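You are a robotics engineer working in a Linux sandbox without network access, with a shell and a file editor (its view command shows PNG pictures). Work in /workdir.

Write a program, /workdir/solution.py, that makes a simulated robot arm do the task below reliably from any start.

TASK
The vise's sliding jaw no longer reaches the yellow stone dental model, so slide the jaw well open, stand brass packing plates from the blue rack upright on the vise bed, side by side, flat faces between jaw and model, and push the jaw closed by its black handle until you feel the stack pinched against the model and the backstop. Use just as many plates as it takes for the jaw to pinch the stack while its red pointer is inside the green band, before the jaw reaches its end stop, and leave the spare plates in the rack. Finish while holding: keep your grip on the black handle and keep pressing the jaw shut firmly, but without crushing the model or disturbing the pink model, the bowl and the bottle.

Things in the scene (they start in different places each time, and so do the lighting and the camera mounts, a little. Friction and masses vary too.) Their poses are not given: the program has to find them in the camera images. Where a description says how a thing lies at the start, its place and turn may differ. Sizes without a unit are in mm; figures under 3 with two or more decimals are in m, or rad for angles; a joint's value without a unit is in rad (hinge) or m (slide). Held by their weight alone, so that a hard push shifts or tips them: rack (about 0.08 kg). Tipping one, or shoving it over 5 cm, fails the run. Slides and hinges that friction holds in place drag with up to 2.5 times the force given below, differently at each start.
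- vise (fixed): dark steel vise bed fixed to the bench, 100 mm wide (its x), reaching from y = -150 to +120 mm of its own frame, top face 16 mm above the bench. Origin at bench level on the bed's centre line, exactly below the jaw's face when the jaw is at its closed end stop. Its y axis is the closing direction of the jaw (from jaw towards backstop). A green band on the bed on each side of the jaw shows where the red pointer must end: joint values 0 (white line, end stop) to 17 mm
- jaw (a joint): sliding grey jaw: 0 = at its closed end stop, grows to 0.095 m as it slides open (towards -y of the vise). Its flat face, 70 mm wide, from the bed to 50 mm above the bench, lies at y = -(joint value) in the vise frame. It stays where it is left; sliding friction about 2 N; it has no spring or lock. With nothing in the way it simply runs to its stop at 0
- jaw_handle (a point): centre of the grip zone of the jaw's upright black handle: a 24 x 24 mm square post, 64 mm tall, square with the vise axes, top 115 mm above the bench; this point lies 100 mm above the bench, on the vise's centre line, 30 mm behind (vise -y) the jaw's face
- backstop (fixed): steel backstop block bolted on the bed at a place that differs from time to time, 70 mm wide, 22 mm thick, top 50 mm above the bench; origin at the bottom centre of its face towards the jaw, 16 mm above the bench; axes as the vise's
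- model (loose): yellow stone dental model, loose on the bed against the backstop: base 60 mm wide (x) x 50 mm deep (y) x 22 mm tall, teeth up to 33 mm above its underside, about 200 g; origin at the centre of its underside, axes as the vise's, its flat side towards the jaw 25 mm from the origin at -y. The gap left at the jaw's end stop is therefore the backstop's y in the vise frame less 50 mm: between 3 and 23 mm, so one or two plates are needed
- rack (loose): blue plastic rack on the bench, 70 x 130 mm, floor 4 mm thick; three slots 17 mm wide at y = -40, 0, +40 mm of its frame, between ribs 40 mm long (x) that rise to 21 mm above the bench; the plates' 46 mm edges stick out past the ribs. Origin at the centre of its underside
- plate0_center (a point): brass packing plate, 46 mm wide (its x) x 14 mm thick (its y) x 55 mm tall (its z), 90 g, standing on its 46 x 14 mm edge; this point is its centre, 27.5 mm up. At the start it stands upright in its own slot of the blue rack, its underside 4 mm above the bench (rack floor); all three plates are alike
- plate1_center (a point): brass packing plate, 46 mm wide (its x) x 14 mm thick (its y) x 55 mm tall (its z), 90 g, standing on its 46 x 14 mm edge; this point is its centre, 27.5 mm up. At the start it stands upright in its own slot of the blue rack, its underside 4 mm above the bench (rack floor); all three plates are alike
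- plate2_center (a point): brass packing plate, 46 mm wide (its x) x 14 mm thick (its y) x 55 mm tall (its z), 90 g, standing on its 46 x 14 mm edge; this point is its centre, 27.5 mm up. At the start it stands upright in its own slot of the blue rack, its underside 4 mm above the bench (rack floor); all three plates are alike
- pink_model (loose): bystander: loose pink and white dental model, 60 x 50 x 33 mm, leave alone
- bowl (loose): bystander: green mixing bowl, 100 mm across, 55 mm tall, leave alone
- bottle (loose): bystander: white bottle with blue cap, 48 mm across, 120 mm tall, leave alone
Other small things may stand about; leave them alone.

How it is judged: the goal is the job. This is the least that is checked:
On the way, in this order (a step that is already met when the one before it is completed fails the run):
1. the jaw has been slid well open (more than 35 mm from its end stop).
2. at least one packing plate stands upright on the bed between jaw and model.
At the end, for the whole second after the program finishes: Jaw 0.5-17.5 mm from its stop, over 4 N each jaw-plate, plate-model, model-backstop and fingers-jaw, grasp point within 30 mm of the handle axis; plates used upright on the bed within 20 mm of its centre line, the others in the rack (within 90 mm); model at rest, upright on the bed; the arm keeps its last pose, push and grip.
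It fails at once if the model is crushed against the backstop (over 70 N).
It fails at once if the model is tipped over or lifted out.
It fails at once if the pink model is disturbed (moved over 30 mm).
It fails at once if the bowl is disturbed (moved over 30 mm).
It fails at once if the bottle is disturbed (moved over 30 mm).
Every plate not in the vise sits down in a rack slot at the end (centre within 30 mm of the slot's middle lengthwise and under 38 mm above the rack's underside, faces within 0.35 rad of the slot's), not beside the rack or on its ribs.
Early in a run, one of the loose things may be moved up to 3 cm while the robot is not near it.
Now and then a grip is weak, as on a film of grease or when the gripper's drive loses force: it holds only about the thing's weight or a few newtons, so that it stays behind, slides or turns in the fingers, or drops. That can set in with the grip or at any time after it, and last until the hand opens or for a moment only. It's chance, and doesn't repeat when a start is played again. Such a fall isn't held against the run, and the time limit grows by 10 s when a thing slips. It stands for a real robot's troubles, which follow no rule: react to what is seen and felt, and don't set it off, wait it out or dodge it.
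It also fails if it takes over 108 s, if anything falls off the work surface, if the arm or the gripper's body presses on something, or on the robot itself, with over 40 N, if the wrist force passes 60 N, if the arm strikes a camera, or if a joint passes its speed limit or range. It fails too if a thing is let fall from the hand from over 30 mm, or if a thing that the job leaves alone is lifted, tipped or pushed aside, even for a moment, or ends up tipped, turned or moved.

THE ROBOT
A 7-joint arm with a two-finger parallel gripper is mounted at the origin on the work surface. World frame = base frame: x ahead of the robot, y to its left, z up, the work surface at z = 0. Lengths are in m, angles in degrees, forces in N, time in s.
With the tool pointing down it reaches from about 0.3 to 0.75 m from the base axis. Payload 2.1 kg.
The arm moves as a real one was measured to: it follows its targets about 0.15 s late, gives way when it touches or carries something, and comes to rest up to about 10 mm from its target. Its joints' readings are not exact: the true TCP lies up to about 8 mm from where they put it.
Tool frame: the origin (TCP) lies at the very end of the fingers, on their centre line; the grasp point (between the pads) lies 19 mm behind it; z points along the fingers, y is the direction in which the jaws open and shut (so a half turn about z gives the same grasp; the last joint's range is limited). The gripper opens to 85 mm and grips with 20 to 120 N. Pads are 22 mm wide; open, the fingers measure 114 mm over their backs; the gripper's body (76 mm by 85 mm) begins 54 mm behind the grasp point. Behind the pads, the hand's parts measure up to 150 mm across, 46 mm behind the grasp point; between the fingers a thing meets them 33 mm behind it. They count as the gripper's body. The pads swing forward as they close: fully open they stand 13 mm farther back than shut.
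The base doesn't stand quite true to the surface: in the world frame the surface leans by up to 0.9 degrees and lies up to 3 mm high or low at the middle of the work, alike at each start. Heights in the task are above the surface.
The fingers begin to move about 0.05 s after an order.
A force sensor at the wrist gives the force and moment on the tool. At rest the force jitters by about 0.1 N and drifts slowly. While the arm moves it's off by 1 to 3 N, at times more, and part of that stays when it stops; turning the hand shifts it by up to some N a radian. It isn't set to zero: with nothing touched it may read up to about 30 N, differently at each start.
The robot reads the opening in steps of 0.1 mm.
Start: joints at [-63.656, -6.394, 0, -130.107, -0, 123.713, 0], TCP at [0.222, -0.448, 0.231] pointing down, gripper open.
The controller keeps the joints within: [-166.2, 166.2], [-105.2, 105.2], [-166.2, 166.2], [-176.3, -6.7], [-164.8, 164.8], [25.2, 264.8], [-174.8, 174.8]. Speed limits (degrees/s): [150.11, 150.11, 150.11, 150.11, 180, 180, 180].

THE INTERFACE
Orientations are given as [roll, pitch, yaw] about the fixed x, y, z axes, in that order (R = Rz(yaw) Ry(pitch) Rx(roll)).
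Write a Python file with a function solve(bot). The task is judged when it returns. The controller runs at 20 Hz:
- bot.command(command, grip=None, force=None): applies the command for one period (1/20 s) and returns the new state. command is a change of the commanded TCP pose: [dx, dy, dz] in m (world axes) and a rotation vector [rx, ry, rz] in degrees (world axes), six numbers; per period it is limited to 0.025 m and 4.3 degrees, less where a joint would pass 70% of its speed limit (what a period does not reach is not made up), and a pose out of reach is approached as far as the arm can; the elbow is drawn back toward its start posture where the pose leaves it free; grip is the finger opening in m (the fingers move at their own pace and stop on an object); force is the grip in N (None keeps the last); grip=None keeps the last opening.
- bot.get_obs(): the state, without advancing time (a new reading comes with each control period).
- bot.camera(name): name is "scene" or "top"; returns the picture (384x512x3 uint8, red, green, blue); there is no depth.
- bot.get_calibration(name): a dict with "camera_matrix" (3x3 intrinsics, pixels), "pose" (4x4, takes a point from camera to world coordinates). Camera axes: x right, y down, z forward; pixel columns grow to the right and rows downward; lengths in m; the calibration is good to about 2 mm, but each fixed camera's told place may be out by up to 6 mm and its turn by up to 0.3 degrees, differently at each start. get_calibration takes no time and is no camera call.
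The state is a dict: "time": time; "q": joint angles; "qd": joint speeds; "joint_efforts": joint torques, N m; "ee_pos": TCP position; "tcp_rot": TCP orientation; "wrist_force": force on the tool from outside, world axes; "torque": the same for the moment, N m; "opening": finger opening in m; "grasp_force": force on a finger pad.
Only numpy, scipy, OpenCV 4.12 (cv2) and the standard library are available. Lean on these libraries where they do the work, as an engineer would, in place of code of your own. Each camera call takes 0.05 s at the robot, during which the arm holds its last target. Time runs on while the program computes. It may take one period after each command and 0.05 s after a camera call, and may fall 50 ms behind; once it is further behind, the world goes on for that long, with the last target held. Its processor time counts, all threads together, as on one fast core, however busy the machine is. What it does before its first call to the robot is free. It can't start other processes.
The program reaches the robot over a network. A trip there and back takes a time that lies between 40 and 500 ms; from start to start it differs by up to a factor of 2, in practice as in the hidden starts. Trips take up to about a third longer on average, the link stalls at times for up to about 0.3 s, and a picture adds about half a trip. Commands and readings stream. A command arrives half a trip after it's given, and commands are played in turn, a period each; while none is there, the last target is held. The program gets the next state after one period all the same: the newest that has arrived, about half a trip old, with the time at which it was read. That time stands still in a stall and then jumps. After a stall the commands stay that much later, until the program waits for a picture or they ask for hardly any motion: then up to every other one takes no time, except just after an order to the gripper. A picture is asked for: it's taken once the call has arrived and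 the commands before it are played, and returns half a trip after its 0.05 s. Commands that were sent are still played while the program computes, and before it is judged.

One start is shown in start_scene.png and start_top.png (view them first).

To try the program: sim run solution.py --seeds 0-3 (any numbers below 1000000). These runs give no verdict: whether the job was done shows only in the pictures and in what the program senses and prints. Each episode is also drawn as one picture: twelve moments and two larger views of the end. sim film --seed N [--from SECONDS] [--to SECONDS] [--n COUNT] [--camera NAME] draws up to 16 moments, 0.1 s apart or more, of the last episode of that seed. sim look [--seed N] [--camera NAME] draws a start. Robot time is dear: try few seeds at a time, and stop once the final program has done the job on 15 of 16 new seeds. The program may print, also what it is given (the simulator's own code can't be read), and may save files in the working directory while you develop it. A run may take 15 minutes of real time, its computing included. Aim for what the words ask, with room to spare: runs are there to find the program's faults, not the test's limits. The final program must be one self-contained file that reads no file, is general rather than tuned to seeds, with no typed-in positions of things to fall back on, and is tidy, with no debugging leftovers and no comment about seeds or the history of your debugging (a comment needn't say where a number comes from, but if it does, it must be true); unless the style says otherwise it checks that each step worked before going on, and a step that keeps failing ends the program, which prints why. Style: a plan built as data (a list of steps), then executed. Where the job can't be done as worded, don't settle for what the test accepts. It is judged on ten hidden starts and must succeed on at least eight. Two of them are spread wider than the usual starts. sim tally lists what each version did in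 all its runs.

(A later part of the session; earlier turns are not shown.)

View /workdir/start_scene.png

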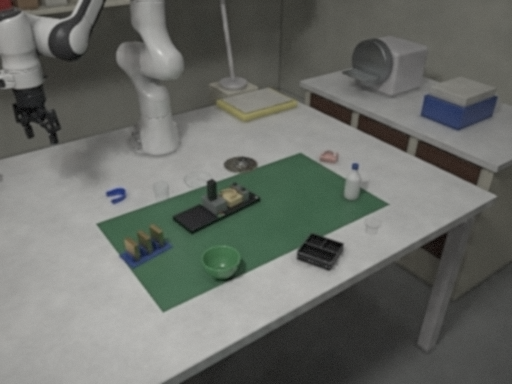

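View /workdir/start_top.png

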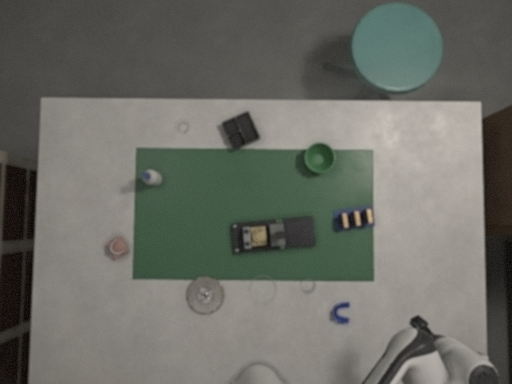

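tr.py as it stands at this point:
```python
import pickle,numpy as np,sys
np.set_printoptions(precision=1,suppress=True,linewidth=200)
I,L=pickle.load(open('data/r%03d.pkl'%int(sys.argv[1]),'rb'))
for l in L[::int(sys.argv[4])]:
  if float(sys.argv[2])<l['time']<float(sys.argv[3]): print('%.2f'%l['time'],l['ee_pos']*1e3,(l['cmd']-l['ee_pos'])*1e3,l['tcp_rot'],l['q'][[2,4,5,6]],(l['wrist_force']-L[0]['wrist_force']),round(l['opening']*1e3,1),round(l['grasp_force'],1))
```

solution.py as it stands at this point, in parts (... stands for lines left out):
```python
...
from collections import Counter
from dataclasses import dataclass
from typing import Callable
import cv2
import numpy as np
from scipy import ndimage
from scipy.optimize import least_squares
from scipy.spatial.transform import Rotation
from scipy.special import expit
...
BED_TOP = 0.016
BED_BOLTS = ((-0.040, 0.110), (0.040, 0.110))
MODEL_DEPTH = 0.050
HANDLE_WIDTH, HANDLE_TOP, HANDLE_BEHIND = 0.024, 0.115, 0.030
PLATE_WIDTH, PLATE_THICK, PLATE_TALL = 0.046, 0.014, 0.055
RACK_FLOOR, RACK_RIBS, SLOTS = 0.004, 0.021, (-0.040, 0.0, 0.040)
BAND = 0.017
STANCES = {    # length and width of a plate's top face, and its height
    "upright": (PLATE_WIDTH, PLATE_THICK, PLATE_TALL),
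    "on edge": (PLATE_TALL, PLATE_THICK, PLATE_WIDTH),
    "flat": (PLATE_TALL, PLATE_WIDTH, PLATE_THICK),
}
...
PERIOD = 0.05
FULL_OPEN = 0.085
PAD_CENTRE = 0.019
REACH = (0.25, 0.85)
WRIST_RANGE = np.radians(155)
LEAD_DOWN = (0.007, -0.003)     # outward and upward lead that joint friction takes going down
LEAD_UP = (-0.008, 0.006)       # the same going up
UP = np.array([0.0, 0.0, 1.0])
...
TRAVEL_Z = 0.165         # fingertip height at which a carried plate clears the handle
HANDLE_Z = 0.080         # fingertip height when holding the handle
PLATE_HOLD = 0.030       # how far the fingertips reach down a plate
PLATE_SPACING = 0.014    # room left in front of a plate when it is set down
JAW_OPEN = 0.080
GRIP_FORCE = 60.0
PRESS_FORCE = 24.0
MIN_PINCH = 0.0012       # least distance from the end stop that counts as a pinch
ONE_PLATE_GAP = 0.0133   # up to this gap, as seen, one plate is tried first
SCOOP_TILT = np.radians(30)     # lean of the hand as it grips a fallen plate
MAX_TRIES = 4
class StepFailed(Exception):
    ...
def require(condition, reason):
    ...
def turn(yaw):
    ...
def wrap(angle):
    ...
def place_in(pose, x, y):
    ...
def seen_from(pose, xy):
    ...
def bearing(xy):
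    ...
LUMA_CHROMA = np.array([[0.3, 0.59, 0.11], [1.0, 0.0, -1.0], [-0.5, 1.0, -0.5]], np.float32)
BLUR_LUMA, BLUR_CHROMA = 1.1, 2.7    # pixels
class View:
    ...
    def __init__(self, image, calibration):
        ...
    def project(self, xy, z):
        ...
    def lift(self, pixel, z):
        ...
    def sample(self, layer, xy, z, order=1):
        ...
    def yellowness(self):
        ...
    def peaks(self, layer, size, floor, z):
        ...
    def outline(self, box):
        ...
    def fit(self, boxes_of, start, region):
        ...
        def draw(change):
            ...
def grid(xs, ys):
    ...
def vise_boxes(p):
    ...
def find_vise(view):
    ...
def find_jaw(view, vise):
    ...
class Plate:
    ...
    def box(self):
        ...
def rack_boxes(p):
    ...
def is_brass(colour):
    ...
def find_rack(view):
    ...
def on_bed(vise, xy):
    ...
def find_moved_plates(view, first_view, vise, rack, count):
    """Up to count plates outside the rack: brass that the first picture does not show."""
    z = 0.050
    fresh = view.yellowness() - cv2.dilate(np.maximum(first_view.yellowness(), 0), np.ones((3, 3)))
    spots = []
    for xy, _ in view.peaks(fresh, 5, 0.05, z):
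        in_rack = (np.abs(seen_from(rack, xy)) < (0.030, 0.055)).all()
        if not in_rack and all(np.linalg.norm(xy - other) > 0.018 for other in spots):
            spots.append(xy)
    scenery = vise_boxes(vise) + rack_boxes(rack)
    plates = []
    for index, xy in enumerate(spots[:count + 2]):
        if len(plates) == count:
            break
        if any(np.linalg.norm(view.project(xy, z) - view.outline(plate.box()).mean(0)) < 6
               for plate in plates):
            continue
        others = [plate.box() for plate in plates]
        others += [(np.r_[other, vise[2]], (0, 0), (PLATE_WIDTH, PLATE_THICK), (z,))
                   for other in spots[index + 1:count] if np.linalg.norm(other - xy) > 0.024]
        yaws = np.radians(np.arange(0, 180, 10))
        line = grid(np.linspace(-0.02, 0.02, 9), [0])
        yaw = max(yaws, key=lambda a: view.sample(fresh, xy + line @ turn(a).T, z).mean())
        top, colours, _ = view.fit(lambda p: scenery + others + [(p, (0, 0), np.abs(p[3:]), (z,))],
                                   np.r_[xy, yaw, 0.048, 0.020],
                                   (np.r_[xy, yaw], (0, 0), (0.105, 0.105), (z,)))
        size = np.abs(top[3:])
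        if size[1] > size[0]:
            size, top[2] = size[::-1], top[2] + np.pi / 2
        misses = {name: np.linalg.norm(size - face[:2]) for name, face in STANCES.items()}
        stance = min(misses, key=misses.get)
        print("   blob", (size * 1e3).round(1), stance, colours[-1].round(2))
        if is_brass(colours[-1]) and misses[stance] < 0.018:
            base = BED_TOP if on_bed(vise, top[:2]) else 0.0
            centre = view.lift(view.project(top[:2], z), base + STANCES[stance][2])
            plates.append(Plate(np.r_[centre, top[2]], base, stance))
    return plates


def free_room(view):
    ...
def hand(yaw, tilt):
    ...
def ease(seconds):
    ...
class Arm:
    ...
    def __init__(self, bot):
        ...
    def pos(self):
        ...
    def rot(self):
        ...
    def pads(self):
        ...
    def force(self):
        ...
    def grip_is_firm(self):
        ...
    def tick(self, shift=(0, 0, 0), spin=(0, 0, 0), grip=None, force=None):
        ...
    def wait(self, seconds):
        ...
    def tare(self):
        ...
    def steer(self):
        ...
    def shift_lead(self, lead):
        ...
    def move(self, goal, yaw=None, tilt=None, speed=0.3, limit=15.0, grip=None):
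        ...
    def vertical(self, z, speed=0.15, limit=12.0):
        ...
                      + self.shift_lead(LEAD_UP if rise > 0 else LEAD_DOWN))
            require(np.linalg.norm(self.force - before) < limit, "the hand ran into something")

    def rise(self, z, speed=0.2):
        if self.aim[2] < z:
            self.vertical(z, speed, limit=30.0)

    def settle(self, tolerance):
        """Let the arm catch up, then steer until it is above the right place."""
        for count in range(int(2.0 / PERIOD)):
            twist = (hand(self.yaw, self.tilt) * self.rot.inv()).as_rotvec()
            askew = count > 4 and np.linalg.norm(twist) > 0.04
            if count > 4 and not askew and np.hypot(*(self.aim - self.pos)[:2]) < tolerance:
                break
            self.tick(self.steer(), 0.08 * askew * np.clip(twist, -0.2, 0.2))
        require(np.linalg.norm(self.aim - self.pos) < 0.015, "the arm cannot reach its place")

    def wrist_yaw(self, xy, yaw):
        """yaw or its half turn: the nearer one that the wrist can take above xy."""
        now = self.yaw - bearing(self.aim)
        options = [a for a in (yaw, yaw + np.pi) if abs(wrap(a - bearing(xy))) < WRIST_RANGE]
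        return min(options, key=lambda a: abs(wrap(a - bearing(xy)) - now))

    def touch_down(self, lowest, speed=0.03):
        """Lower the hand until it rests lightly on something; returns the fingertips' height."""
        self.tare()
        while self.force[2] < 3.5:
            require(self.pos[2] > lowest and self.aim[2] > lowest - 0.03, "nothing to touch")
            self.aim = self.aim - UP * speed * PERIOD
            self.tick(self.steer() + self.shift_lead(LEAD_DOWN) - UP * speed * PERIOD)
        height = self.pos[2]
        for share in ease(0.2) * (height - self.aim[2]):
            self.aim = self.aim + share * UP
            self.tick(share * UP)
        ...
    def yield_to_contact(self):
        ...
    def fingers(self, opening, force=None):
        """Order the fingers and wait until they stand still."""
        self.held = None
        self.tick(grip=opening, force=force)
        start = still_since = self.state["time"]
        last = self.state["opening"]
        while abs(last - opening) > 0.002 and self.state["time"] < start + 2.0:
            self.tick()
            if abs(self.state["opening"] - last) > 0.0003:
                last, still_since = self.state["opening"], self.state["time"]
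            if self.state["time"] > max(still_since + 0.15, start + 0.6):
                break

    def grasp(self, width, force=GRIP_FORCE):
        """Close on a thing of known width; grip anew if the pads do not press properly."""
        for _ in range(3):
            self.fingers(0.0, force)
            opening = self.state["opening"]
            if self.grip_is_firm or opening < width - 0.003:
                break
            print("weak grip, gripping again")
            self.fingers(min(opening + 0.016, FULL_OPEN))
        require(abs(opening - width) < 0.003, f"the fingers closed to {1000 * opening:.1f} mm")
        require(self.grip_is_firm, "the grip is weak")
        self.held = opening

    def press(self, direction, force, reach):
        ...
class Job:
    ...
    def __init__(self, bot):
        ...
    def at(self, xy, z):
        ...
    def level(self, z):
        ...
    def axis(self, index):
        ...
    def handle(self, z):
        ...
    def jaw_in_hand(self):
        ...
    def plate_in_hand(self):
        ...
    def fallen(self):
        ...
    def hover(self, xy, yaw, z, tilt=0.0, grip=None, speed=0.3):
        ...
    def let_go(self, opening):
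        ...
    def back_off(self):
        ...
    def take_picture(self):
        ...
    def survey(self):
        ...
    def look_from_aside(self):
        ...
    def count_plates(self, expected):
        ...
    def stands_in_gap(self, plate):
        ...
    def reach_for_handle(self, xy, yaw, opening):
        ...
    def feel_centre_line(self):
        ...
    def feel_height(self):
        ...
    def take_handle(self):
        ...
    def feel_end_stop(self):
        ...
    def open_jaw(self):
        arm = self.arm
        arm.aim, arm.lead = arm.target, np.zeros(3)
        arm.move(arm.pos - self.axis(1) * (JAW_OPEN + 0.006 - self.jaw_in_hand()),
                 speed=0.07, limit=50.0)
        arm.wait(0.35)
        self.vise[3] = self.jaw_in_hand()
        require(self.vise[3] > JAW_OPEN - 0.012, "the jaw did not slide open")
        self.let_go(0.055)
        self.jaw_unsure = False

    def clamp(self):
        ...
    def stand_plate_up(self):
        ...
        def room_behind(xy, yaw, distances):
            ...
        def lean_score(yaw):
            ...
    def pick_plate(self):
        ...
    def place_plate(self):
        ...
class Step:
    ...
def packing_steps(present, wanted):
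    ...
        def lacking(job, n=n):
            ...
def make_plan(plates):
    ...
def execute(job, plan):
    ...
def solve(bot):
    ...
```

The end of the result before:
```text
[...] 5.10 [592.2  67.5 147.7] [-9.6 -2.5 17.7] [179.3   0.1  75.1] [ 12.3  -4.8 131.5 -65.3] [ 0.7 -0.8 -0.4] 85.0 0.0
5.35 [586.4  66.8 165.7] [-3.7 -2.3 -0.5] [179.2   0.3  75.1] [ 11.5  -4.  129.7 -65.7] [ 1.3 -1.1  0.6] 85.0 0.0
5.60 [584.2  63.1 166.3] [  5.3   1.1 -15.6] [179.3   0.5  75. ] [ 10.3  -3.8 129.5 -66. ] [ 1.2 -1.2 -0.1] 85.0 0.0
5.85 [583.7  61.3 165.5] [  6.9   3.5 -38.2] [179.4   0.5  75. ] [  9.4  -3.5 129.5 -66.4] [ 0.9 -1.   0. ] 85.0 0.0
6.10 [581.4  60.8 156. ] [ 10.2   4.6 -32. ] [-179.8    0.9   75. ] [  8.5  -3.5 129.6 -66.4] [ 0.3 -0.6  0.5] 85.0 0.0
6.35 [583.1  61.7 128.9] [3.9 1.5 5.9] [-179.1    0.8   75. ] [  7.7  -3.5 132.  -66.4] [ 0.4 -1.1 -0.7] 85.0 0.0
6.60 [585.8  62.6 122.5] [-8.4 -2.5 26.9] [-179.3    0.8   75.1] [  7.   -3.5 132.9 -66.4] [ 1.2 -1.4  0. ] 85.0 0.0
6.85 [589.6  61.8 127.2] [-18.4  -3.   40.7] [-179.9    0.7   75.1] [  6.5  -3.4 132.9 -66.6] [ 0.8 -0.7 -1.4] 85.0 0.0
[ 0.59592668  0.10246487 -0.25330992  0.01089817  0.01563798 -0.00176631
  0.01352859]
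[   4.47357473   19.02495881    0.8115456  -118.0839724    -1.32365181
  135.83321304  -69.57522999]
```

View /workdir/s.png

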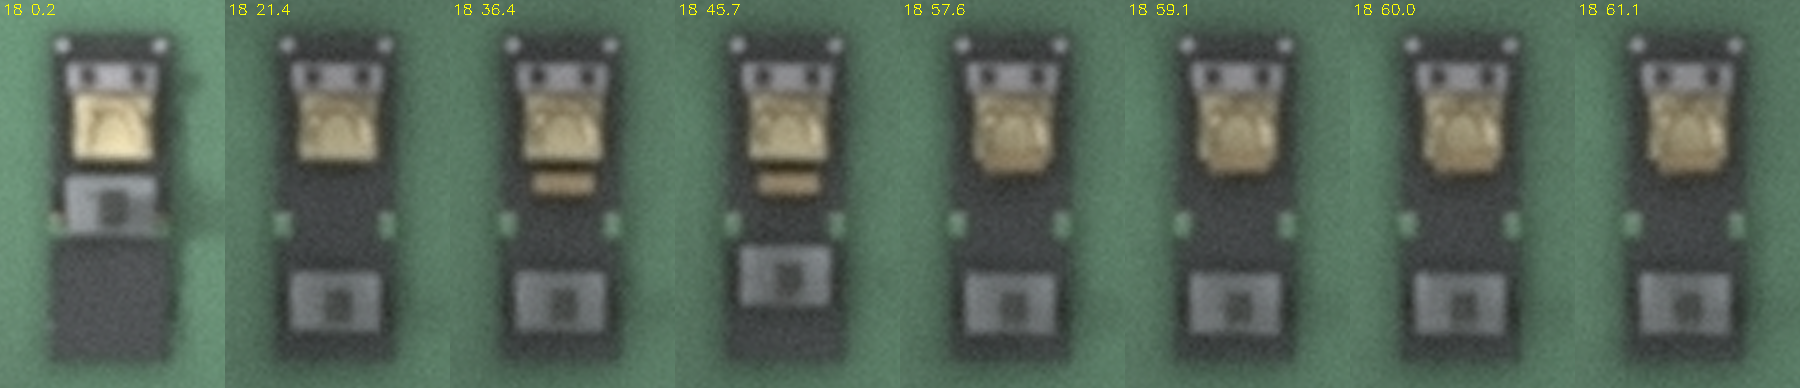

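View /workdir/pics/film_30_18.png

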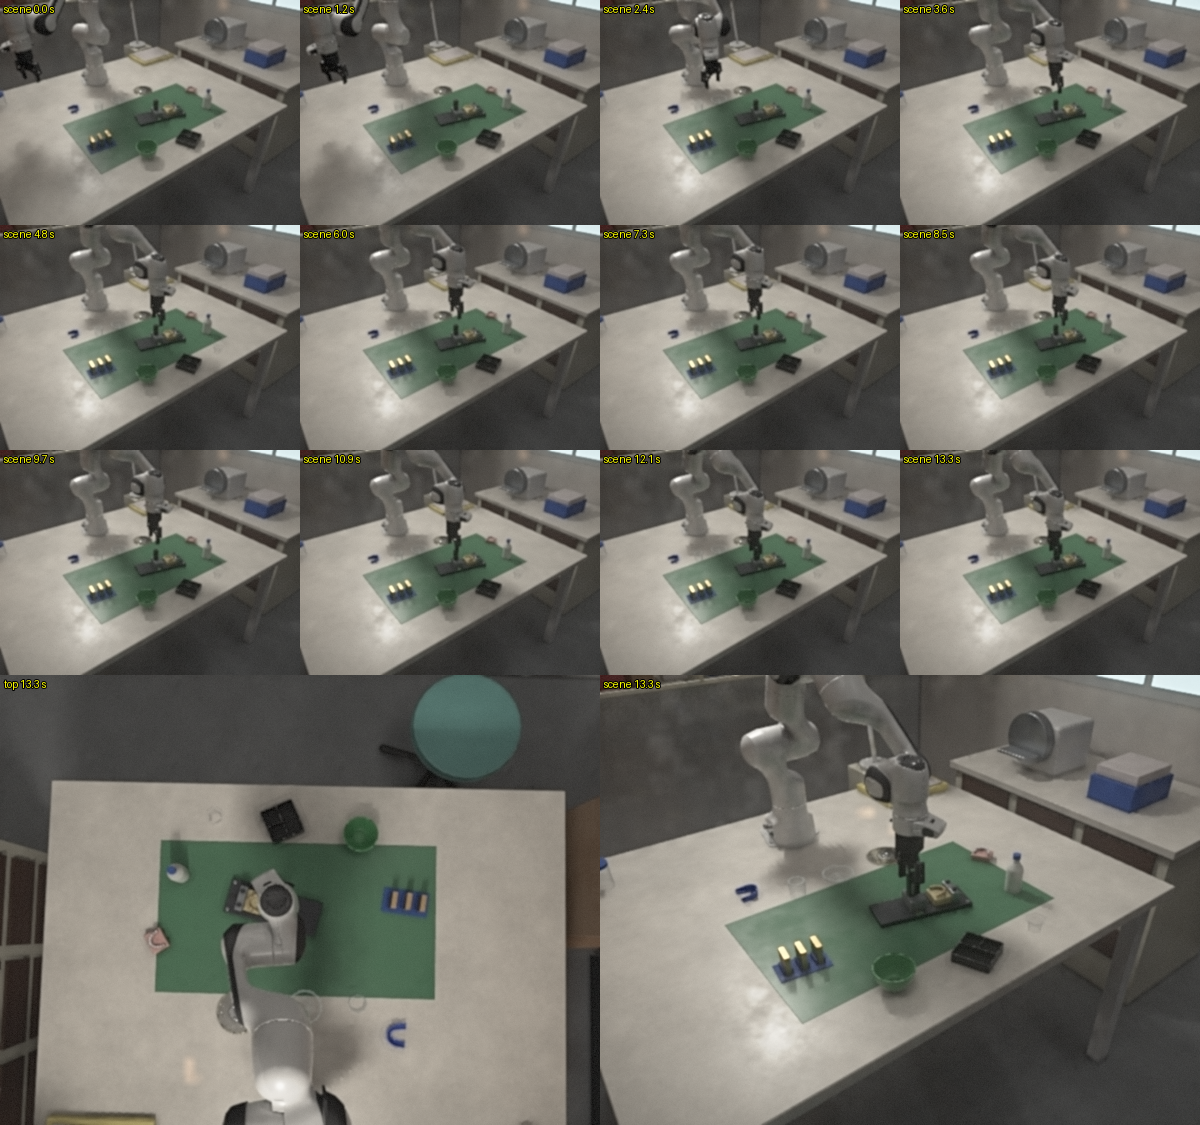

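```bash
cd /workdir; python3 - <<'E'
s=open('solution.py').read()
def rep(a,b):
    global s
    assert a in s,a
    s=s.replace(a,b)
a=s.index("    def settle(");b=s.index("    def wrist_yaw")
s=s[:a]+'''    def settle(self, tolerance):
        """Let the arm catch up, and steer until it is above the right place."""
        for count in range(int(2.5 / PERIOD)):
            error = self.aim - self.pos
            twist = (hand(self.yaw, self.tilt) * self.rot.inv()).as_rotvec()
            askew = count > 4 and np.linalg.norm(twist) > 0.04
            level = count > 4 and abs(error[2]) < 0.008
            if level and not askew and np.hypot(*error[:2]) < tolerance:
                return
            lift = 0.08 * np.clip(error[2], -0.01, 0.01) if count > 12 and not level else 0.0
            self.tick(self.steer() + lift * UP, 0.08 * askew * np.clip(twist, -0.2, 0.2))
        require(np.linalg.norm(self.aim - self.pos) < 0.015, "the arm cannot reach its place")

    def come_to_rest(self):
        self.wait(0.15)
        for _ in range(10):
            before = self.pos
            self.wait(0.1)
            if np.linalg.norm(self.pos - before) < 0.001:
                return

'''+s[b:]
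rep("        arm.wait(0.35)\n","        arm.come_to_rest()\n")
a=s.index("        start = still_since");b=s.index("    def grasp(")
s=s[:a]+'''        last, done_at = self.state["opening"], self.state["time"] + 1.2
        while abs(last - opening) > 0.002 and self.state["time"] < done_at:
            self.tick()
            if abs(self.state["opening"] - last) > 0.001:
                last, done_at = self.state["opening"], self.state["time"] + 0.2

'''+s[b:]
rep('''    scenery = vise_boxes(vise) + rack_boxes(rack)
    plates = []
    for index, xy in enumerate(spots[:count + 2]):''','''    # A plate that touches the model makes no spot of its own, so that place is tried last.
    beside_model = place_in(vise, 0, vise[6] - PLATE_THICK / 2)
    spots = spots[:count + 2] + [view.lift(view.project(beside_model, BED_TOP + PLATE_TALL), z)]
    scenery = vise_boxes(vise) + rack_boxes(rack)
    plates = []
    for index, xy in enumerate(spots):''')
open('solution.py','w').write(s)
E
cat > t6.py <<'E'
from solution import *
import pickle,sys
np.set_printoptions(suppress=True,linewidth=200)
for n,ks in ((18,(1,4,5,6,7)),(10,(1,)),(11,(1,)),(12,(1,)),(13,(1,)),(14,(1,)),(15,(1,)),(17,(1,))):
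    I,L=pickle.load(open('data/r%03d.pkl'%n,'rb'))
    v0=View(*I[0][1:3]);vise=find_vise(v0);rack,_=find_rack(v0)
    for k in ks:
        v=View(*I[k][1:3]);vise[3]=find_jaw(v,vise)
        P=find_moved_plates(v,v0,vise,rack,1)
        print(n,k,vise[6].round(4),[(p.stance,(seen_from(vise,p.pose[:2])*1e3).round(1),round(np.degrees(wrap(2*(p.pose[2]-vise[2]))/2))) for p in P])
E
python3 t6.py
```

```text
   blob [41.5  0. ] upright [0.57 0.14 0.04]
18 1 0.0151 [('upright', array([0.2, 9.8]), 64)]
   blob [47.9 13.8] upright [0.53 0.24 0.02]
18 4 0.0151 [('upright', array([1.8, 8.6]), 3)]
   blob [48.4 14.3] upright [0.53 0.23 0.03]
18 5 0.0151 [('upright', array([1.7, 8.8]), 3)]
   blob [48.1 15.5] upright [0.52 0.23 0.03]
18 6 0.0151 [('upright', array([1.9, 9.3]), 2)]
   blob [48.  14.6] upright [0.52 0.23 0.03]
18 7 0.0151 [('upright', array([1.8, 9. ]), 3)]
   blob [53.1 21.5] on edge [0.88 0.21 0.05]
10 1 0.0076 [('on edge', array([ 0.9, 12.8]), -1)]
   blob [33.2 21.3] upright [0.88 0.2  0.06]
11 1 0.0049 [('upright', array([-3.4, 11.5]), 0)]
   blob [41.7  0. ] upright [0.53 0.16 0.06]
12 1 0.0196 [('upright', array([-1.5, 15.2]), -71)]
   blob [68.7 50.1] flat [ 0.4  -0.02  0.  ]
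13 1 0.0126 []
   blob [61.2 49.8] flat [0.8  0.22 0.05]
14 1 0.0043 [('flat', array([-2.4, 27.6]), 0)]
   blob [23.  18.3] upright [ 0.38 -0.03 -0.02]
15 1 0.0084 []
   blob [56.6 11.3] on edge [0.87 0.17 0.07]
17 1 0.0164 [('on edge', array([ 1.3, 19.9]), 1)]
```

```bash
cd /workdir; python3 - <<'E'
s=open('solution.py').read()
a=s.index("        if is_brass(colours[-1]) and misses");b=s.index("    return plates\n\n\ndef free_room")
s=s[:a]+'''        base = BED_TOP if on_bed(vise, top[:2]) else 0.0
        centre = view.lift(view.project(top[:2], z), base + STANCES[stance][2])
        is_model = on_bed(vise, centre) and seen_from(vise, centre)[1] > vise[6] - 0.003
        if is_brass(colours[-1]) and misses[stance] < 0.018 and size[1] > 0.008 and not is_model:
            plates.append(Plate(np.r_[centre, top[2]], base, stance))
'''+s[b:]
open('solution.py','w').write(s)
E
python3 t6.py | grep -v blob; cat -n solution.py | sed -n '200,900p'
```

```text
18 1 0.0151 []
18 4 0.0151 [('upright', array([1.8, 8.6]), 3)]
18 5 0.0151 [('upright', array([1.7, 8.8]), 3)]
18 6 0.0151 [('upright', array([1.9, 9.3]), 2)]
18 7 0.0151 [('upright', array([1.8, 9. ]), 3)]
10 1 0.0076 []
11 1 0.0049 []
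12 1 0.0196 []
13 1 0.0126 []
14 1 0.0043 []
15 1 0.0084 []
17 1 0.0164 []
   200	    ]
   201	
   202	
   203	def find_vise(view):
   204	    """The vise's parameters: the yellow model with the dark bed around it, then a fit."""
   205	    steel = np.clip(1 - view.ycc[..., 0] / 0.8, 0, 0.4) - 3 * np.abs(view.ycc[..., 2])
   206	    bed = np.vstack([grid(np.linspace(-0.04, 0.04, 5), np.linspace(-0.18, -0.10, 6)),
   207	                     grid([-0.043, 0.043], np.linspace(-0.09, 0.05, 8))])
   208	    yaws = np.radians(np.arange(-180, 180, 3))
   209	    turned = np.array([bed @ turn(yaw).T for yaw in yaws])
   210	    guesses = []
   211	    for xy, yellow in view.peaks(view.yellowness(), 13, 0.08, 0.038):
   212	        scores = view.sample(steel, xy + turned, BED_TOP).mean(1)
   213	        guesses.append((scores.max() + min(yellow, 0.25), *xy, yaws[scores.argmax()]))
   214	    require(guesses, "no yellow model in the picture")
   215	    model = np.array(max(guesses)[1:])
   216	    vise = np.r_[place_in(model, 0, -0.038), model[2], 0.005, 0.013, 0.0, 0.013]
   217	    vise, _, misfit = view.fit(vise_boxes, vise, (vise, (0, -0.015), (0.132, 0.310), (BED_TOP,)))
   218	
   219	    # Shadows shift the bed's ends but not its bright bolt heads, so these fix the origin.
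   220	    spots = -ndimage.gaussian_laplace(view.ycc[..., 0], 1.3)
   221	    near = grid(np.arange(-0.006, 0.006, 0.0003), np.arange(-0.009, 0.009, 0.0003))
   222	    shifts = [near[view.sample(spots, (near + bolt) @ turn(vise[2]).T + vise[:2], 0.018,
   223	                               order=3).argmax()] for bolt in BED_BOLTS]
   224	    shift = np.mean(shifts, axis=0)[1]
   225	    vise[:2] = place_in(vise, 0, shift)
   226	    vise[[3, 4, 6]] += [shift, -shift, -shift]
   227	    require(misfit < 6 and -0.002 < vise[4] < 0.028, "the vise was not recognised")
   228	    return vise
   229	
   230	
   231	def find_jaw(view, vise):
   232	    """How far the jaw is open: where its grey top flanks the black handle."""
   233	    openings = np.arange(-0.004, 0.100, 0.001)
   234	    cues = [(grid([-0.027, 0.027], np.linspace(-0.040, -0.005, 6)), 0.050, 1.0),
   235	            (grid([-0.027, 0.027], [-0.050, -0.054]), 0.050, -0.5),
   236	            (grid([-0.005, 0.005], [-0.035, -0.025]), 0.090, -0.5)]
   237	    scores = 0
   238	    for points, z, weight in cues:
   239	        slid = points - openings[:, None, None] * [0, 1]
   240	        scores += weight * view.sample(view.ycc[..., 0], slid @ turn(vise[2]).T + vise[:2], z).mean(1)
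   241	    return openings[scores.argmax()]
   242	
   243	
   244	@dataclass
   245	class Plate:
   246	    pose: np.ndarray    # x, y, and the yaw of its top face's long side
   247	    base: float         # height of what it rests on
   248	    stance: str = "upright"
   249	
   250	    def box(self):
   251	        length, width, height = STANCES[self.stance]
   252	        return self.pose, (0, 0), (length, width), (self.base + height,)
   253	
   254	
   255	def rack_boxes(p):
   256	    """p = x, y, yaw, and how far each plate sits along its slot."""
   257	    top = RACK_FLOOR + PLATE_TALL
   258	    return [
   259	        (p, (0, 0), (0.070, 0.130), (RACK_FLOOR,)),
   260	        (p, (0, 0), (0.040, 0.110), (RACK_RIBS,)),
   261	        *[(p, (x, y), (PLATE_WIDTH, PLATE_THICK), (top,)) for x, y in zip(p[3:], SLOTS)],
   262	    ]
   263	
   264	
   265	def is_brass(colour):
   266	    _, red_minus_blue, _ = colour
   267	    return red_minus_blue > 0.08
   268	
   269	
   270	def find_rack(view):
   271	    """The rack's parameters and the plates that stand in it."""
   272	    r, g, b = cv2.split(view.rgb)
   273	    blue = np.clip((b - np.maximum(r, g)) / (b + 0.1), 0, 0.15)
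   274	    brass = np.clip(view.yellowness(), 0, 0.15)
   275	    beside = np.vstack([grid([-0.047, 0.047], [-0.05, 0, 0.05]),
   276	                        grid([-0.02, 0.02], [-0.077, 0.077])])
   277	    cues = [(blue, grid([-0.028, 0.028], np.linspace(-0.058, 0.058, 7)), RACK_FLOOR, 1.0),
   278	            (blue, beside, RACK_FLOOR, -1.0),
   279	            (brass, grid([-0.016, 0, 0.016], SLOTS), RACK_FLOOR + PLATE_TALL, 1.0)]
   280	    shifts = grid(*[np.arange(-0.048, 0.049, 0.004)] * 2)[:, None]
   281	    guesses = []
   282	    for xy, _ in view.peaks(blue, 25, 0.01, RACK_FLOOR)[:3]:
   283	        for yaw in np.radians(np.arange(-90, 90, 6)):
   284	            scores = sum(weight * view.sample(layer, xy + shifts + points @ turn(yaw).T, z).mean(1)
   285	                         for layer, points, z, weight in cues)
   286	            guesses.append((scores.max(), *(xy + shifts[scores.argmax(), 0]), yaw))
   287	    require(guesses, "no blue rack in the picture")
   288	    rack = np.r_[max(guesses)[1:], np.zeros(3)]
   289	    rack, colours, _ = view.fit(rack_boxes, rack, (rack, (0, 0), (0.105, 0.170), (RACK_RIBS,)))
   290	    return rack, [Plate(np.r_[place_in(rack, x, y), rack[2]], RACK_FLOOR)
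   291	                  for x, y, colour in zip(rack[3:], SLOTS, colours[2:]) if is_brass(colour)]
   292	
   293	
   294	def on_bed(vise, xy):
   295	    x, y = seen_from(vise, xy)
   296	    return abs(x) < 0.050 and -0.150 < y < 0.120
   297	
   298	
   299	def find_moved_plates(view, first_view, vise, rack, count):
   300	    """Up to count plates outside the rack: brass that the first picture does not show."""
   301	    z = 0.050
   302	    fresh = view.yellowness() - cv2.dilate(np.maximum(first_view.yellowness(), 0), np.ones((3, 3)))
   303	    spots = []
   304	    for xy, _ in view.peaks(fresh, 5, 0.05, z):
   305	        in_rack = (np.abs(seen_from(rack, xy)) < (0.030, 0.055)).all()
   306	        if not in_rack and all(np.linalg.norm(xy - other) > 0.018 for other in spots):
   307	            spots.append(xy)
   308	    # A plate that touches the model makes no spot of its own, so that place is tried last.
   309	    beside_model = place_in(vise, 0, vise[6] - PLATE_THICK / 2)
   310	    spots = spots[:count + 2] + [view.lift(view.project(beside_model, BED_TOP + PLATE_TALL), z)]
   311	    scenery = vise_boxes(vise) + rack_boxes(rack)
   312	    plates = []
   313	    for index, xy in enumerate(spots):
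   314	        if len(plates) == count:
   315	            break
   316	        if any(np.linalg.norm(view.project(xy, z) - view.outline(plate.box()).mean(0)) < 6
   317	               for plate in plates):
   318	            continue
   319	        others = [plate.box() for plate in plates]
   320	        others += [(np.r_[other, vise[2]], (0, 0), (PLATE_WIDTH, PLATE_THICK), (z,))
   321	                   for other in spots[index + 1:count] if np.linalg.norm(other - xy) > 0.024]
   322	        yaws = np.radians(np.arange(0, 180, 10))
   323	        line = grid(np.linspace(-0.02, 0.02, 9), [0])
   324	        yaw = max(yaws, key=lambda a: view.sample(fresh, xy + line @ turn(a).T, z).mean())
   325	        top, colours, _ = view.fit(lambda p: scenery + others + [(p, (0, 0), np.abs(p[3:]), (z,))],
   326	                                   np.r_[xy, yaw, 0.048, 0.020],
   327	                                   (np.r_[xy, yaw], (0, 0), (0.105, 0.105), (z,)))
   328	        size = np.abs(top[3:])
   329	        if size[1] > size[0]:
   330	            size, top[2] = size[::-1], top[2] + np.pi / 2
   331	        misses = {name: np.linalg.norm(size - face[:2]) for name, face in STANCES.items()}
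   332	        stance = min(misses, key=misses.get)
   333	        print("   blob", (size * 1e3).round(1), stance, colours[-1].round(2))
   334	        base = BED_TOP if on_bed(vise, top[:2]) else 0.0
   335	        centre = view.lift(view.project(top[:2], z), base + STANCES[stance][2])
   336	        is_model = on_bed(vise, centre) and seen_from(vise, centre)[1] > vise[6] - 0.003
   337	        if is_brass(colours[-1]) and misses[stance] < 0.018 and size[1] > 0.008 and not is_model:
   338	            plates.append(Plate(np.r_[centre, top[2]], base, stance))
   339	    return plates
   340	
   341	
   342	def free_room(view):
   343	    """For every pixel, the distance in pixels to the outline of the nearest thing."""
   344	    smooth = cv2.GaussianBlur(np.clip(200 * view.rgb, 0, 255), None, 1.0).astype(np.uint8)
   345	    return cv2.distanceTransform(255 - cv2.Canny(smooth, 15, 30), cv2.DIST_L2, 3)
   346	
   347	
   348	# ---------------------------------------------------------------- arm
   349	
   350	def hand(yaw, tilt):
   351	    """Orientation of a downward hand whose body leans by tilt towards the direction yaw."""
   352	    return Rotation.from_euler("xyz", [np.pi, tilt, yaw])
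   353	
   354	
   355	def ease(seconds):
   356	    """The shares of a smooth move that fall to each control period."""
   357	    u = np.linspace(0, 1, int(seconds / PERIOD) + 2)
   358	    return np.diff(3 * u ** 2 - 2 * u ** 3)
   359	
   360	
   361	class Arm:
   362	    """Smooth, force-guarded moves. Feedback takes out the arm's sag and friction."""
   363	
   364	    def __init__(self, bot):
   365	        self.bot = bot
   366	        self.state = bot.get_obs()
   367	        self.target = self.pos               # where the controller was told to go
   368	        self.aim = self.pos                  # where the fingertips should be
   369	        self.lead = np.zeros(3)              # the part of the target that is for friction
   370	        self.yaw, self.tilt = np.radians(self.state["tcp_rot"][2]), 0.0
   371	        self.zero = np.array(self.state["wrist_force"])
   372	        self.held = None                     # opening of the fingers on the thing in hand
   373	
   374	    @property
   375	    def pos(self):
   376	        return np.array(self.state["ee_pos"])
   377	
   378	    @property
   379	    def rot(self):
   380	        return Rotation.from_euler("xyz", self.state["tcp_rot"], degrees=True)
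   381	
   382	    @property
   383	    def pads(self):
   384	        return self.pos - self.rot.apply(UP) * PAD_CENTRE
   385	
   386	    @property
   387	    def force(self):
   388	        return self.state["wrist_force"] - self.zero
   389	
   390	    @property
   391	    def grip_is_firm(self):
   392	        return self.state["grasp_force"] > 15.0
   393	
   394	    def tick(self, shift=(0, 0, 0), spin=(0, 0, 0), grip=None, force=None):
   395	        """One control period. Fails if what is held has left the fingers."""
   396	        self.state = self.bot.command([*shift, *np.degrees(spin)], grip, force)
   397	        self.target = self.target + shift
   398	        if self.held and abs(self.state["opening"] - self.held) > 0.005:
   399	            self.held = None
   400	            raise StepFailed("the grip was lost")
   401	
   402	    def wait(self, seconds):
   403	        """Hold still; returns the mean force reading."""
   404	        readings, end = [], self.state["time"] + seconds
   405	        while self.state["time"] < end:
   406	            self.tick()
   407	            readings.append(self.state["wrist_force"])
   408	        return np.mean(readings, axis=0)
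   409	
   410	    def tare(self):
   411	        self.zero = self.wait(0.12)
   412	
   413	    def steer(self):
   414	        """One period's share of the sideways error."""
   415	        return 0.08 * np.clip(self.aim - self.pos, -0.01, 0.01) * [1, 1, 0]
   416	
   417	    def shift_lead(self, lead):
   418	        """One period's step towards a lead, given as (outward, upward)."""
   419	        wanted = np.r_[lead[0] * self.aim[:2] / np.hypot(*self.aim[:2]), lead[1]]
   420	        step = 0.5 * (wanted - self.lead)
   421	        self.lead = self.lead + step
   422	        return step
   423	
   424	    def move(self, goal, yaw=None, tilt=None, speed=0.3, limit=15.0, grip=None):
   425	        """Glide to a pose, turning the wrist within its range."""
   426	        path = np.asarray(goal) - self.aim
   427	        yaw_by = 0.0 if yaw is None else bearing(goal) + wrap(yaw - bearing(goal)) - self.yaw
   428	        tilt_by = 0.0 if tilt is None else tilt - self.tilt
   429	        length = np.linalg.norm(path)
   430	        before = self.force
   431	        for share in ease(max(length / speed, np.hypot(yaw_by, 1.6 * tilt_by) / 0.95,
   432	                              1.8 * np.sqrt(length), 0.2)):
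   433	            was = hand(self.yaw, self.tilt)
   434	            self.aim = self.aim + share * path
   435	            self.yaw, self.tilt = self.yaw + share * yaw_by, self.tilt + share * tilt_by
   436	            spin = (hand(self.yaw, self.tilt) * was.inv()).as_rotvec()
   437	            self.tick(share * path + self.shift_lead((0, 0)), spin, grip)
   438	            require(np.linalg.norm(self.force - before) < limit, "the hand ran into something")
   439	
   440	    def vertical(self, z, speed=0.15, limit=12.0):
   441	        """Go straight up or down."""
   442	        rise = z - self.aim[2]
   443	        before = self.force
   444	        for share in ease(max(abs(rise) / speed, 2.8 * np.sqrt(abs(rise)))):
   445	            self.aim = self.aim + share * rise * UP
   446	            self.tick(share * rise * UP + self.steer()
   447	                      + self.shift_lead(LEAD_UP if rise > 0 else LEAD_DOWN))
   448	            require(np.linalg.norm(self.force - before) < limit, "the hand ran into something")
   449	
   450	    def rise(self, z, speed=0.2):
   451	        if self.aim[2] < z:
   452	            self.vertical(z, speed, limit=30.0)
   453	
   454	    def settle(self, tolerance):
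   455	        """Let the arm catch up, and steer until it is above the right place."""
   456	        for count in range(int(2.5 / PERIOD)):
   457	            error = self.aim - self.pos
   458	            twist = (hand(self.yaw, self.tilt) * self.rot.inv()).as_rotvec()
   459	            askew = count > 4 and np.linalg.norm(twist) > 0.04
   460	            level = count > 4 and abs(error[2]) < 0.008
   461	            if level and not askew and np.hypot(*error[:2]) < tolerance:
   462	                return
   463	            lift = 0.08 * np.clip(error[2], -0.01, 0.01) if count > 12 and not level else 0.0
   464	            self.tick(self.steer() + lift * UP, 0.08 * askew * np.clip(twist, -0.2, 0.2))
   465	        require(np.linalg.norm(self.aim - self.pos) < 0.015, "the arm cannot reach its place")
   466	
   467	    def come_to_rest(self):
   468	        self.wait(0.15)
   469	        for _ in range(10):
   470	            before = self.pos
   471	            self.wait(0.1)
   472	            if np.linalg.norm(self.pos - before) < 0.001:
   473	                return
   474	
   475	    def wrist_yaw(self, xy, yaw):
   476	        """yaw or its half turn: the nearer one that the wrist can take above xy."""
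< truncated lines 290-393 >
...	    def hover(self, xy, yaw, z, tilt=0.0, grip=None, speed=0.3):
   581	        """Travel to above xy and come down to a height at which nothing is touched yet."""
   582	        arm = self.arm
   583	        arm.rise(self.level(HANDLE_TOP + 0.02))
   584	        arm.move(self.at(xy, TRAVEL_Z), yaw, tilt, speed, grip=grip)
   585	        arm.wait(0.2)
   586	        arm.vertical(self.level(z), speed=0.11)
   587	        arm.settle(0.005)
   588	
   589	    def let_go(self, opening):
   590	        self.arm.held = None
   591	        self.arm.yield_to_contact()
   592	        self.arm.fingers(opening)
   593	
   594	    def back_off(self):
   595	        """After a failed step: keep a plate that is still held, let go of all else, go up."""
   596	        arm = self.arm
   597	        if self.plate_in_hand():
   598	            arm.yield_to_contact()
   599	        else:
   600	            self.let_go(max(0.066, arm.state["opening"]))
   601	        arm.rise(self.level(TRAVEL_Z), speed=0.1)
   602	
   603	    # Looking
   604	
   605	    def take_picture(self):
   606	        self.view = View(self.bot.camera("top"), self.bot.get_calibration("top"))
   607	
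   608	    def survey(self):
   609	        self.take_picture()
   610	        self.first_view, self.vise = self.view, find_vise(self.view)
   611	        rack, self.racked = find_rack(self.view)
   612	        require(len(self.racked) == len(SLOTS), "the rack with its plates was not recognised")
   613	        self.side = np.sign(bearing(self.vise) - bearing(rack))
   614	        gap = (self.vise[4] + self.vise[6]) / 2
   615	        print(f"the gap at the end stop looks {1000 * gap:.1f} mm wide")
   616	        return make_plan(1 if gap < ONE_PLATE_GAP else 2)
   617	
   618	    def look_from_aside(self):
   619	        """Take a picture with the arm beyond the vise, clear of both vise and rack."""
   620	        arm = self.arm
   621	        away = bearing(self.vise) + self.side * (0.55 + 0.12 * self.tries)
   622	        arm.rise(self.level(HANDLE_TOP + 0.02))
   623	        arm.move(np.r_[turn(away) @ [0.42, 0], TRAVEL_Z + 0.03],
   624	                 arm.yaw + away - bearing(arm.aim), 0.0, speed=0.35)
   625	        arm.wait(0.1)
   626	        self.take_picture()
   627	
   628	    def count_plates(self, expected):
   629	        """Find all plates, and check that as many as expected stand in the vise."""
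   630	        self.look_from_aside()
   631	        rack, self.racked = find_rack(self.view)
   632	        missing = len(SLOTS) - len(self.racked)
   633	        moved = find_moved_plates(self.view, self.first_view, self.vise, rack, missing)
   634	        self.stack = [plate for plate in moved if self.stands_in_gap(plate)]
   635	        self.strays = [plate for plate in moved if not self.stands_in_gap(plate)]
   636	        print("   rack", (rack*1e3).round(1), "jaw", self.vise[3], find_jaw(self.view, self.vise), [(p.stance, (seen_from(self.vise, p.pose[:2])*1e3).round(1), round(np.degrees(wrap(2*(p.pose[2]-self.vise[2]))/2))) for p in moved])
   637	        require(len(self.stack) >= expected, "the plate does not stand in the vise")
   638	
   639	    def stands_in_gap(self, plate):
   640	        x, y = seen_from(self.vise, plate.pose[:2])
   641	        return (plate.stance == "upright" and abs(x) < 0.014 and -self.vise[3] < y < self.vise[6]
   642	                and abs(np.sin(plate.pose[2] - self.vise[2])) < 0.35)
   643	
   644	    # The jaw
   645	
   646	    def reach_for_handle(self, xy, yaw, opening):
   647	        self.hover(xy, yaw, HANDLE_TOP + 0.012, grip=opening)
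   648	        self.arm.vertical(self.level(HANDLE_Z))
   649	        self.arm.settle(0.003)
   650	        self.arm.tare()
   651	
   652	    def feel_centre_line(self):
   653	        """Grip the handle from its sides: the hand is drawn onto the vise's centre line."""
   654	        arm, across = self.arm, self.axis(0)
   655	        search = (0.0, 0.0, 0.014, -0.014)[self.tries]
   656	        xy = place_in(self.vise, 0, search - self.vise[3] - HANDLE_BEHIND)
   657	        self.reach_for_handle(xy, arm.wrist_yaw(xy, self.vise[2] - np.pi / 2), FULL_OPEN)
   658	        arm.grasp(HANDLE_WIDTH, 30.0)
   659	        self.offset += across * ((arm.pads - self.handle(0)) @ across)
   660	        self.let_go(0.050)
   661	
   662	    def feel_height(self):
   663	        """Touch the handle's top with the closed fingers."""
   664	        arm = self.arm
   665	        arm.rise(HANDLE_TOP + 0.028)
   666	        arm.fingers(0.0, 20.0)
   667	        self.offset[2] = arm.touch_down(HANDLE_TOP - 0.02) - HANDLE_TOP
   668	        arm.rise(self.level(HANDLE_TOP + 0.02))
   669	
   670	    def take_handle(self):
   671	        """Grip the handle from front and back, so that pushing does not rely on friction."""
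   672	        if self.jaw_unsure:
   673	            self.look_from_aside()
   674	            self.vise[3] = find_jaw(self.view, self.vise)
   675	        self.jaw_unsure = True
   676	        yaw = bearing(self.vise) + wrap(2 * (self.vise[2] - bearing(self.vise))) / 2
   677	        xy = place_in(self.vise, 0, -self.vise[3] - HANDLE_BEHIND)
   678	        self.reach_for_handle(xy, yaw, 0.075 if self.stop is None else 0.060)
   679	        self.arm.grasp(HANDLE_WIDTH)
   680	
   681	    def feel_end_stop(self):
   682	        """Push the empty jaw home: all later openings are measured from here."""
   683	        along = self.axis(1)
   684	        self.arm.press(along, PRESS_FORCE, self.vise[3] + 0.08)
   685	        self.vise[3] = 0.0
   686	        error = (self.arm.pads - self.handle(0)) @ along
   687	        require(abs(error) < 0.025, "the jaw stopped short of its end stop")
   688	        self.stop = self.arm.pads @ along
   689	        self.offset += along * error
   690	        print("   offset", (self.offset*1e3).round(1))
   691	
   692	    def open_jaw(self):
   693	        arm = self.arm
   694	        arm.aim, arm.lead = arm.target, np.zeros(3)
   695	        arm.move(arm.pos - self.axis(1) * (JAW_OPEN + 0.006 - self.jaw_in_hand()),
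   696	                 speed=0.07, limit=50.0)
   697	        arm.come_to_rest()
   698	        self.vise[3] = self.jaw_in_hand()
   699	        require(self.vise[3] > JAW_OPEN - 0.012, "the jaw did not slide open")
   700	        self.let_go(0.055)
   701	        self.jaw_unsure = False
   702	
   703	    def clamp(self):
   704	        """Push the jaw shut and keep pressing. If it gets to its end stop, add a plate."""
   705	        self.arm.press(self.axis(1), PRESS_FORCE, self.vise[3] + 0.08)
   706	        jaw = self.jaw_in_hand()
   707	        if jaw < MIN_PINCH and len(self.stack) == 1:
   708	            print("one plate is not enough")
   709	            return [Step("open the jaw again", Job.open_jaw, back=2), *packing_steps(1, 2)]
   710	        require(MIN_PINCH <= jaw < BAND, f"the jaw stops at {1000 * jaw:.1f} mm, outside the band")
   711	        print(f"holding {len(self.stack)} plate(s) pinched, the jaw {1000 * jaw:.1f} mm from its "
   712	              f"stop, with {-self.arm.force @ self.axis(1):.0f} N")
   713	        return []
   714	
   715	    # The plates
   716	
   717	    def stand_plate_up(self):
   718	        """Grip a fallen plate near one end, turn it upright and set it on a free patch."""
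   719	        arm, view = self.arm, self.view
   720	        plate, room = self.fallen()[0], free_room(view)
   721	
   722	        def room_behind(xy, yaw, distances):
   723	            return view.sample(room, xy + np.outer(distances, turn(yaw)[:, 0]), 0.0)
   724	
   725	        def lean_score(yaw):
   726	            body = place_in(np.r_[plate.pose[:2], yaw], 0.07, 0)
   727	            to_handle = np.linalg.norm(body - self.handle(0)[:2])
   728	            return room_behind(plate.pose[:2], yaw, [0.06, 0.08, 0.10]).sum() - 100 * (to_handle < 0.09)
   729	
   730	        if not self.plate_in_hand():
   731	            end = max((plate.pose[2], plate.pose[2] + np.pi), key=lean_score)
   732	            yaw = arm.wrist_yaw(plate.pose, end)
   733	            self.flip = np.sign(np.cos(yaw - end))
   734	            width = STANCES[plate.stance][1]
   735	            self.hover(place_in(np.r_[plate.pose[:2], end], 0.010, 0), yaw, plate.base + 0.065,
   736	                       self.flip * SCOOP_TILT, grip=width + 0.026)
   737	            arm.vertical(self.level(plate.base + 0.020), speed=0.05, limit=6.0)
   738	            height = arm.touch_down(self.level(plate.base - 0.020))
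   739	            print("   scoop", height - self.level(plate.base))
   740	            require(height < self.level(plate.base + 0.008), "the fingers landed on something")
   741	            arm.vertical(height + 0.005)
   742	            arm.grasp(width)
   743	            arm.rise(self.level(plate.base + 0.04), speed=0.05)
   744	
   745	        bearings = bearing(self.vise) - self.side * np.arange(0.0, 0.8, 0.04)
   746	        patches = [(turn(a) @ [radius, 0], a + side) for a in bearings
   747	                   for radius in np.arange(0.44, 0.65, 0.02) for side in (-np.pi / 2, np.pi / 2)]
   748	        xy, lean = max(patches, key=lambda p: room_behind(*p, [-0.01, 0.04, 0.08, 0.12]).min())
   749	        yaw = lean + np.pi if self.flip > 0 else lean
   750	        print("   patch", xy, np.degrees(lean), room_behind(xy, lean, [-0.01, 0.04, 0.08, 0.12]))
   751	        arm.rise(self.level(TRAVEL_Z))
   752	        arm.move(self.at(xy, TRAVEL_Z), yaw, 0.0)
   753	        self.hover(xy, yaw, 0.065, self.flip * (SCOOP_TILT - np.pi / 2))
   754	        print("   stood", arm.touch_down(self.level(0.015)) - self.level(0))
   755	        arm.fingers(arm.held + 0.030)
   756	        self.count_plates(0)
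   757	        require(not self.fallen(), "the plate fell over again")
   758	
   759	    def pick_plate(self):
   760	        """Take a plate by its edges: a stray one, else the one nearest to the last pick."""
   761	        arm = self.arm
   762	        require(len(self.racked + self.stack + self.strays) == len(SLOTS), "a plate is missing")
   763	        plate = min(self.strays or self.racked,
   764	                    key=lambda p: np.linalg.norm(p.pose[:2] - self.last_pick))
   765	        if not self.strays:
   766	            self.last_pick = plate.pose[:2]
   767	        top = plate.base + PLATE_TALL
   768	        self.hover(plate.pose, arm.wrist_yaw(plate.pose, plate.pose[2] + np.pi / 2), top + 0.015,
   769	                   grip=0.072)
   770	        arm.vertical(self.level(top - PLATE_HOLD), speed=0.06, limit=6.0)
   771	        arm.settle(0.0025)
   772	        arm.grasp(PLATE_WIDTH)
   773	        arm.rise(self.level(top), speed=0.05)
   774	        arm.rise(self.level(TRAVEL_Z))
   775	
   776	    def place_plate(self):
   777	        """Stand the plate on the bed, a little short of the model or of the plate before it."""
   778	        arm = self.arm
   779	        front = min([self.vise[6]] + [seen_from(self.vise, plate.pose[:2])[1] - PLATE_THICK / 2
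   780	                                      for plate in self.stack])
   781	        xy = place_in(self.vise, 0, front - PLATE_SPACING - PLATE_THICK / 2)
   782	        standing = BED_TOP + PLATE_TALL - PLATE_HOLD
   783	        self.hover(xy, arm.wrist_yaw(xy, self.vise[2] + np.pi / 2), standing + 0.06, speed=0.25)
   784	        arm.vertical(self.level(standing + 0.028), limit=8.0)
   785	        height = arm.touch_down(self.level(standing - 0.02))
   786	        print("   placed", round(1e3 * (height - self.level(standing)), 1), ((arm.pos - arm.aim)*1e3).round(1))
   787	        arm.fingers(0.068)
   788	
   789	
   790	# ---------------------------------------------------------------- the plan
   791	
   792	@dataclass
   793	class Step:
   794	    name: str
   795	    action: Callable                       # takes the job; may return the rest of the plan
   796	    back: int = 0                          # how many steps to go back after a failure
   797	    needed: Callable = lambda job: True
   798	
   799	
   800	def packing_steps(present, wanted):
   801	    """From an open jaw with `present` plates in it to holding `wanted` plates pinched."""
   802	    steps = [Step("find the plates", lambda job: job.count_plates(0),
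   803	                  needed=lambda job: not job.plate_in_hand())]
   804	    for n in range(present + 1, wanted + 1):
   805	        def lacking(job, n=n):
   806	            return len(job.stack) < n
   807	
   808	        steps += [
   809	            Step("stand a fallen plate up", Job.stand_plate_up, back=1, needed=Job.fallen),
   810	            Step(f"pick plate {n}", Job.pick_plate, back=2,
   811	                 needed=lambda job, n=n: len(job.stack) < n and not job.plate_in_hand()),
   812	            Step(f"place plate {n}", Job.place_plate, back=3, needed=Job.plate_in_hand),
   813	            Step(f"check plate {n}", lambda job, n=n: job.count_plates(n), back=3,
   814	                 needed=lambda job: not job.plate_in_hand()),
   815	        ]
   816	    return steps + [Step("take the handle to close", Job.take_handle),
   817	                    Step("press the jaw shut", Job.clamp, back=1)]
   818	
   819	
   820	def make_plan(plates):
   821	    return [
   822	        Step("feel the centre line", Job.feel_centre_line),
   823	        Step("feel the handle's height", Job.feel_height),
   824	        Step("take the handle to open", Job.take_handle),
   825	        Step("feel the end stop", Job.feel_end_stop, back=1, needed=lambda job: job.stop is None),
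   826	        Step("open the jaw", Job.open_jaw, back=2),
   827	        *packing_steps(0, plates),
   828	    ]
   829	
   830	
   831	def execute(job, plan):
   832	    """Do the steps in turn. A failed step is tried again; one that keeps failing ends the run."""
   833	    failures, index, shaken = Counter(), 0, False
   834	    while index < len(plan):
   835	        step = plan[index]
   836	        job.tries = failures[step.name]
   837	        try:
   838	            if shaken:
   839	                job.back_off()
   840	                shaken = False
   841	            if step.needed(job):
   842	                rest = step.action(job)
   843	                if rest is not None:
   844	                    plan[index + 1:] = rest
   845	                print("  ", round(job.arm.state["time"], 1), step.name)
   846	            index += 1
   847	        except StepFailed as reason:
   848	            failures[step.name] += 1
   849	            print(f"'{step.name}' failed at {job.arm.state['time']:.1f} s: {reason}")
   850	            if failures[step.name] == MAX_TRIES:
   851	                print(f"giving up: '{step.name}' failed {MAX_TRIES} times")
   852	                return
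   853	            index -= step.back
   854	            shaken = True
   855	
   856	
   857	def solve(bot):
   858	    execute(Job(bot), [Step("survey the bench", Job.survey)])
```

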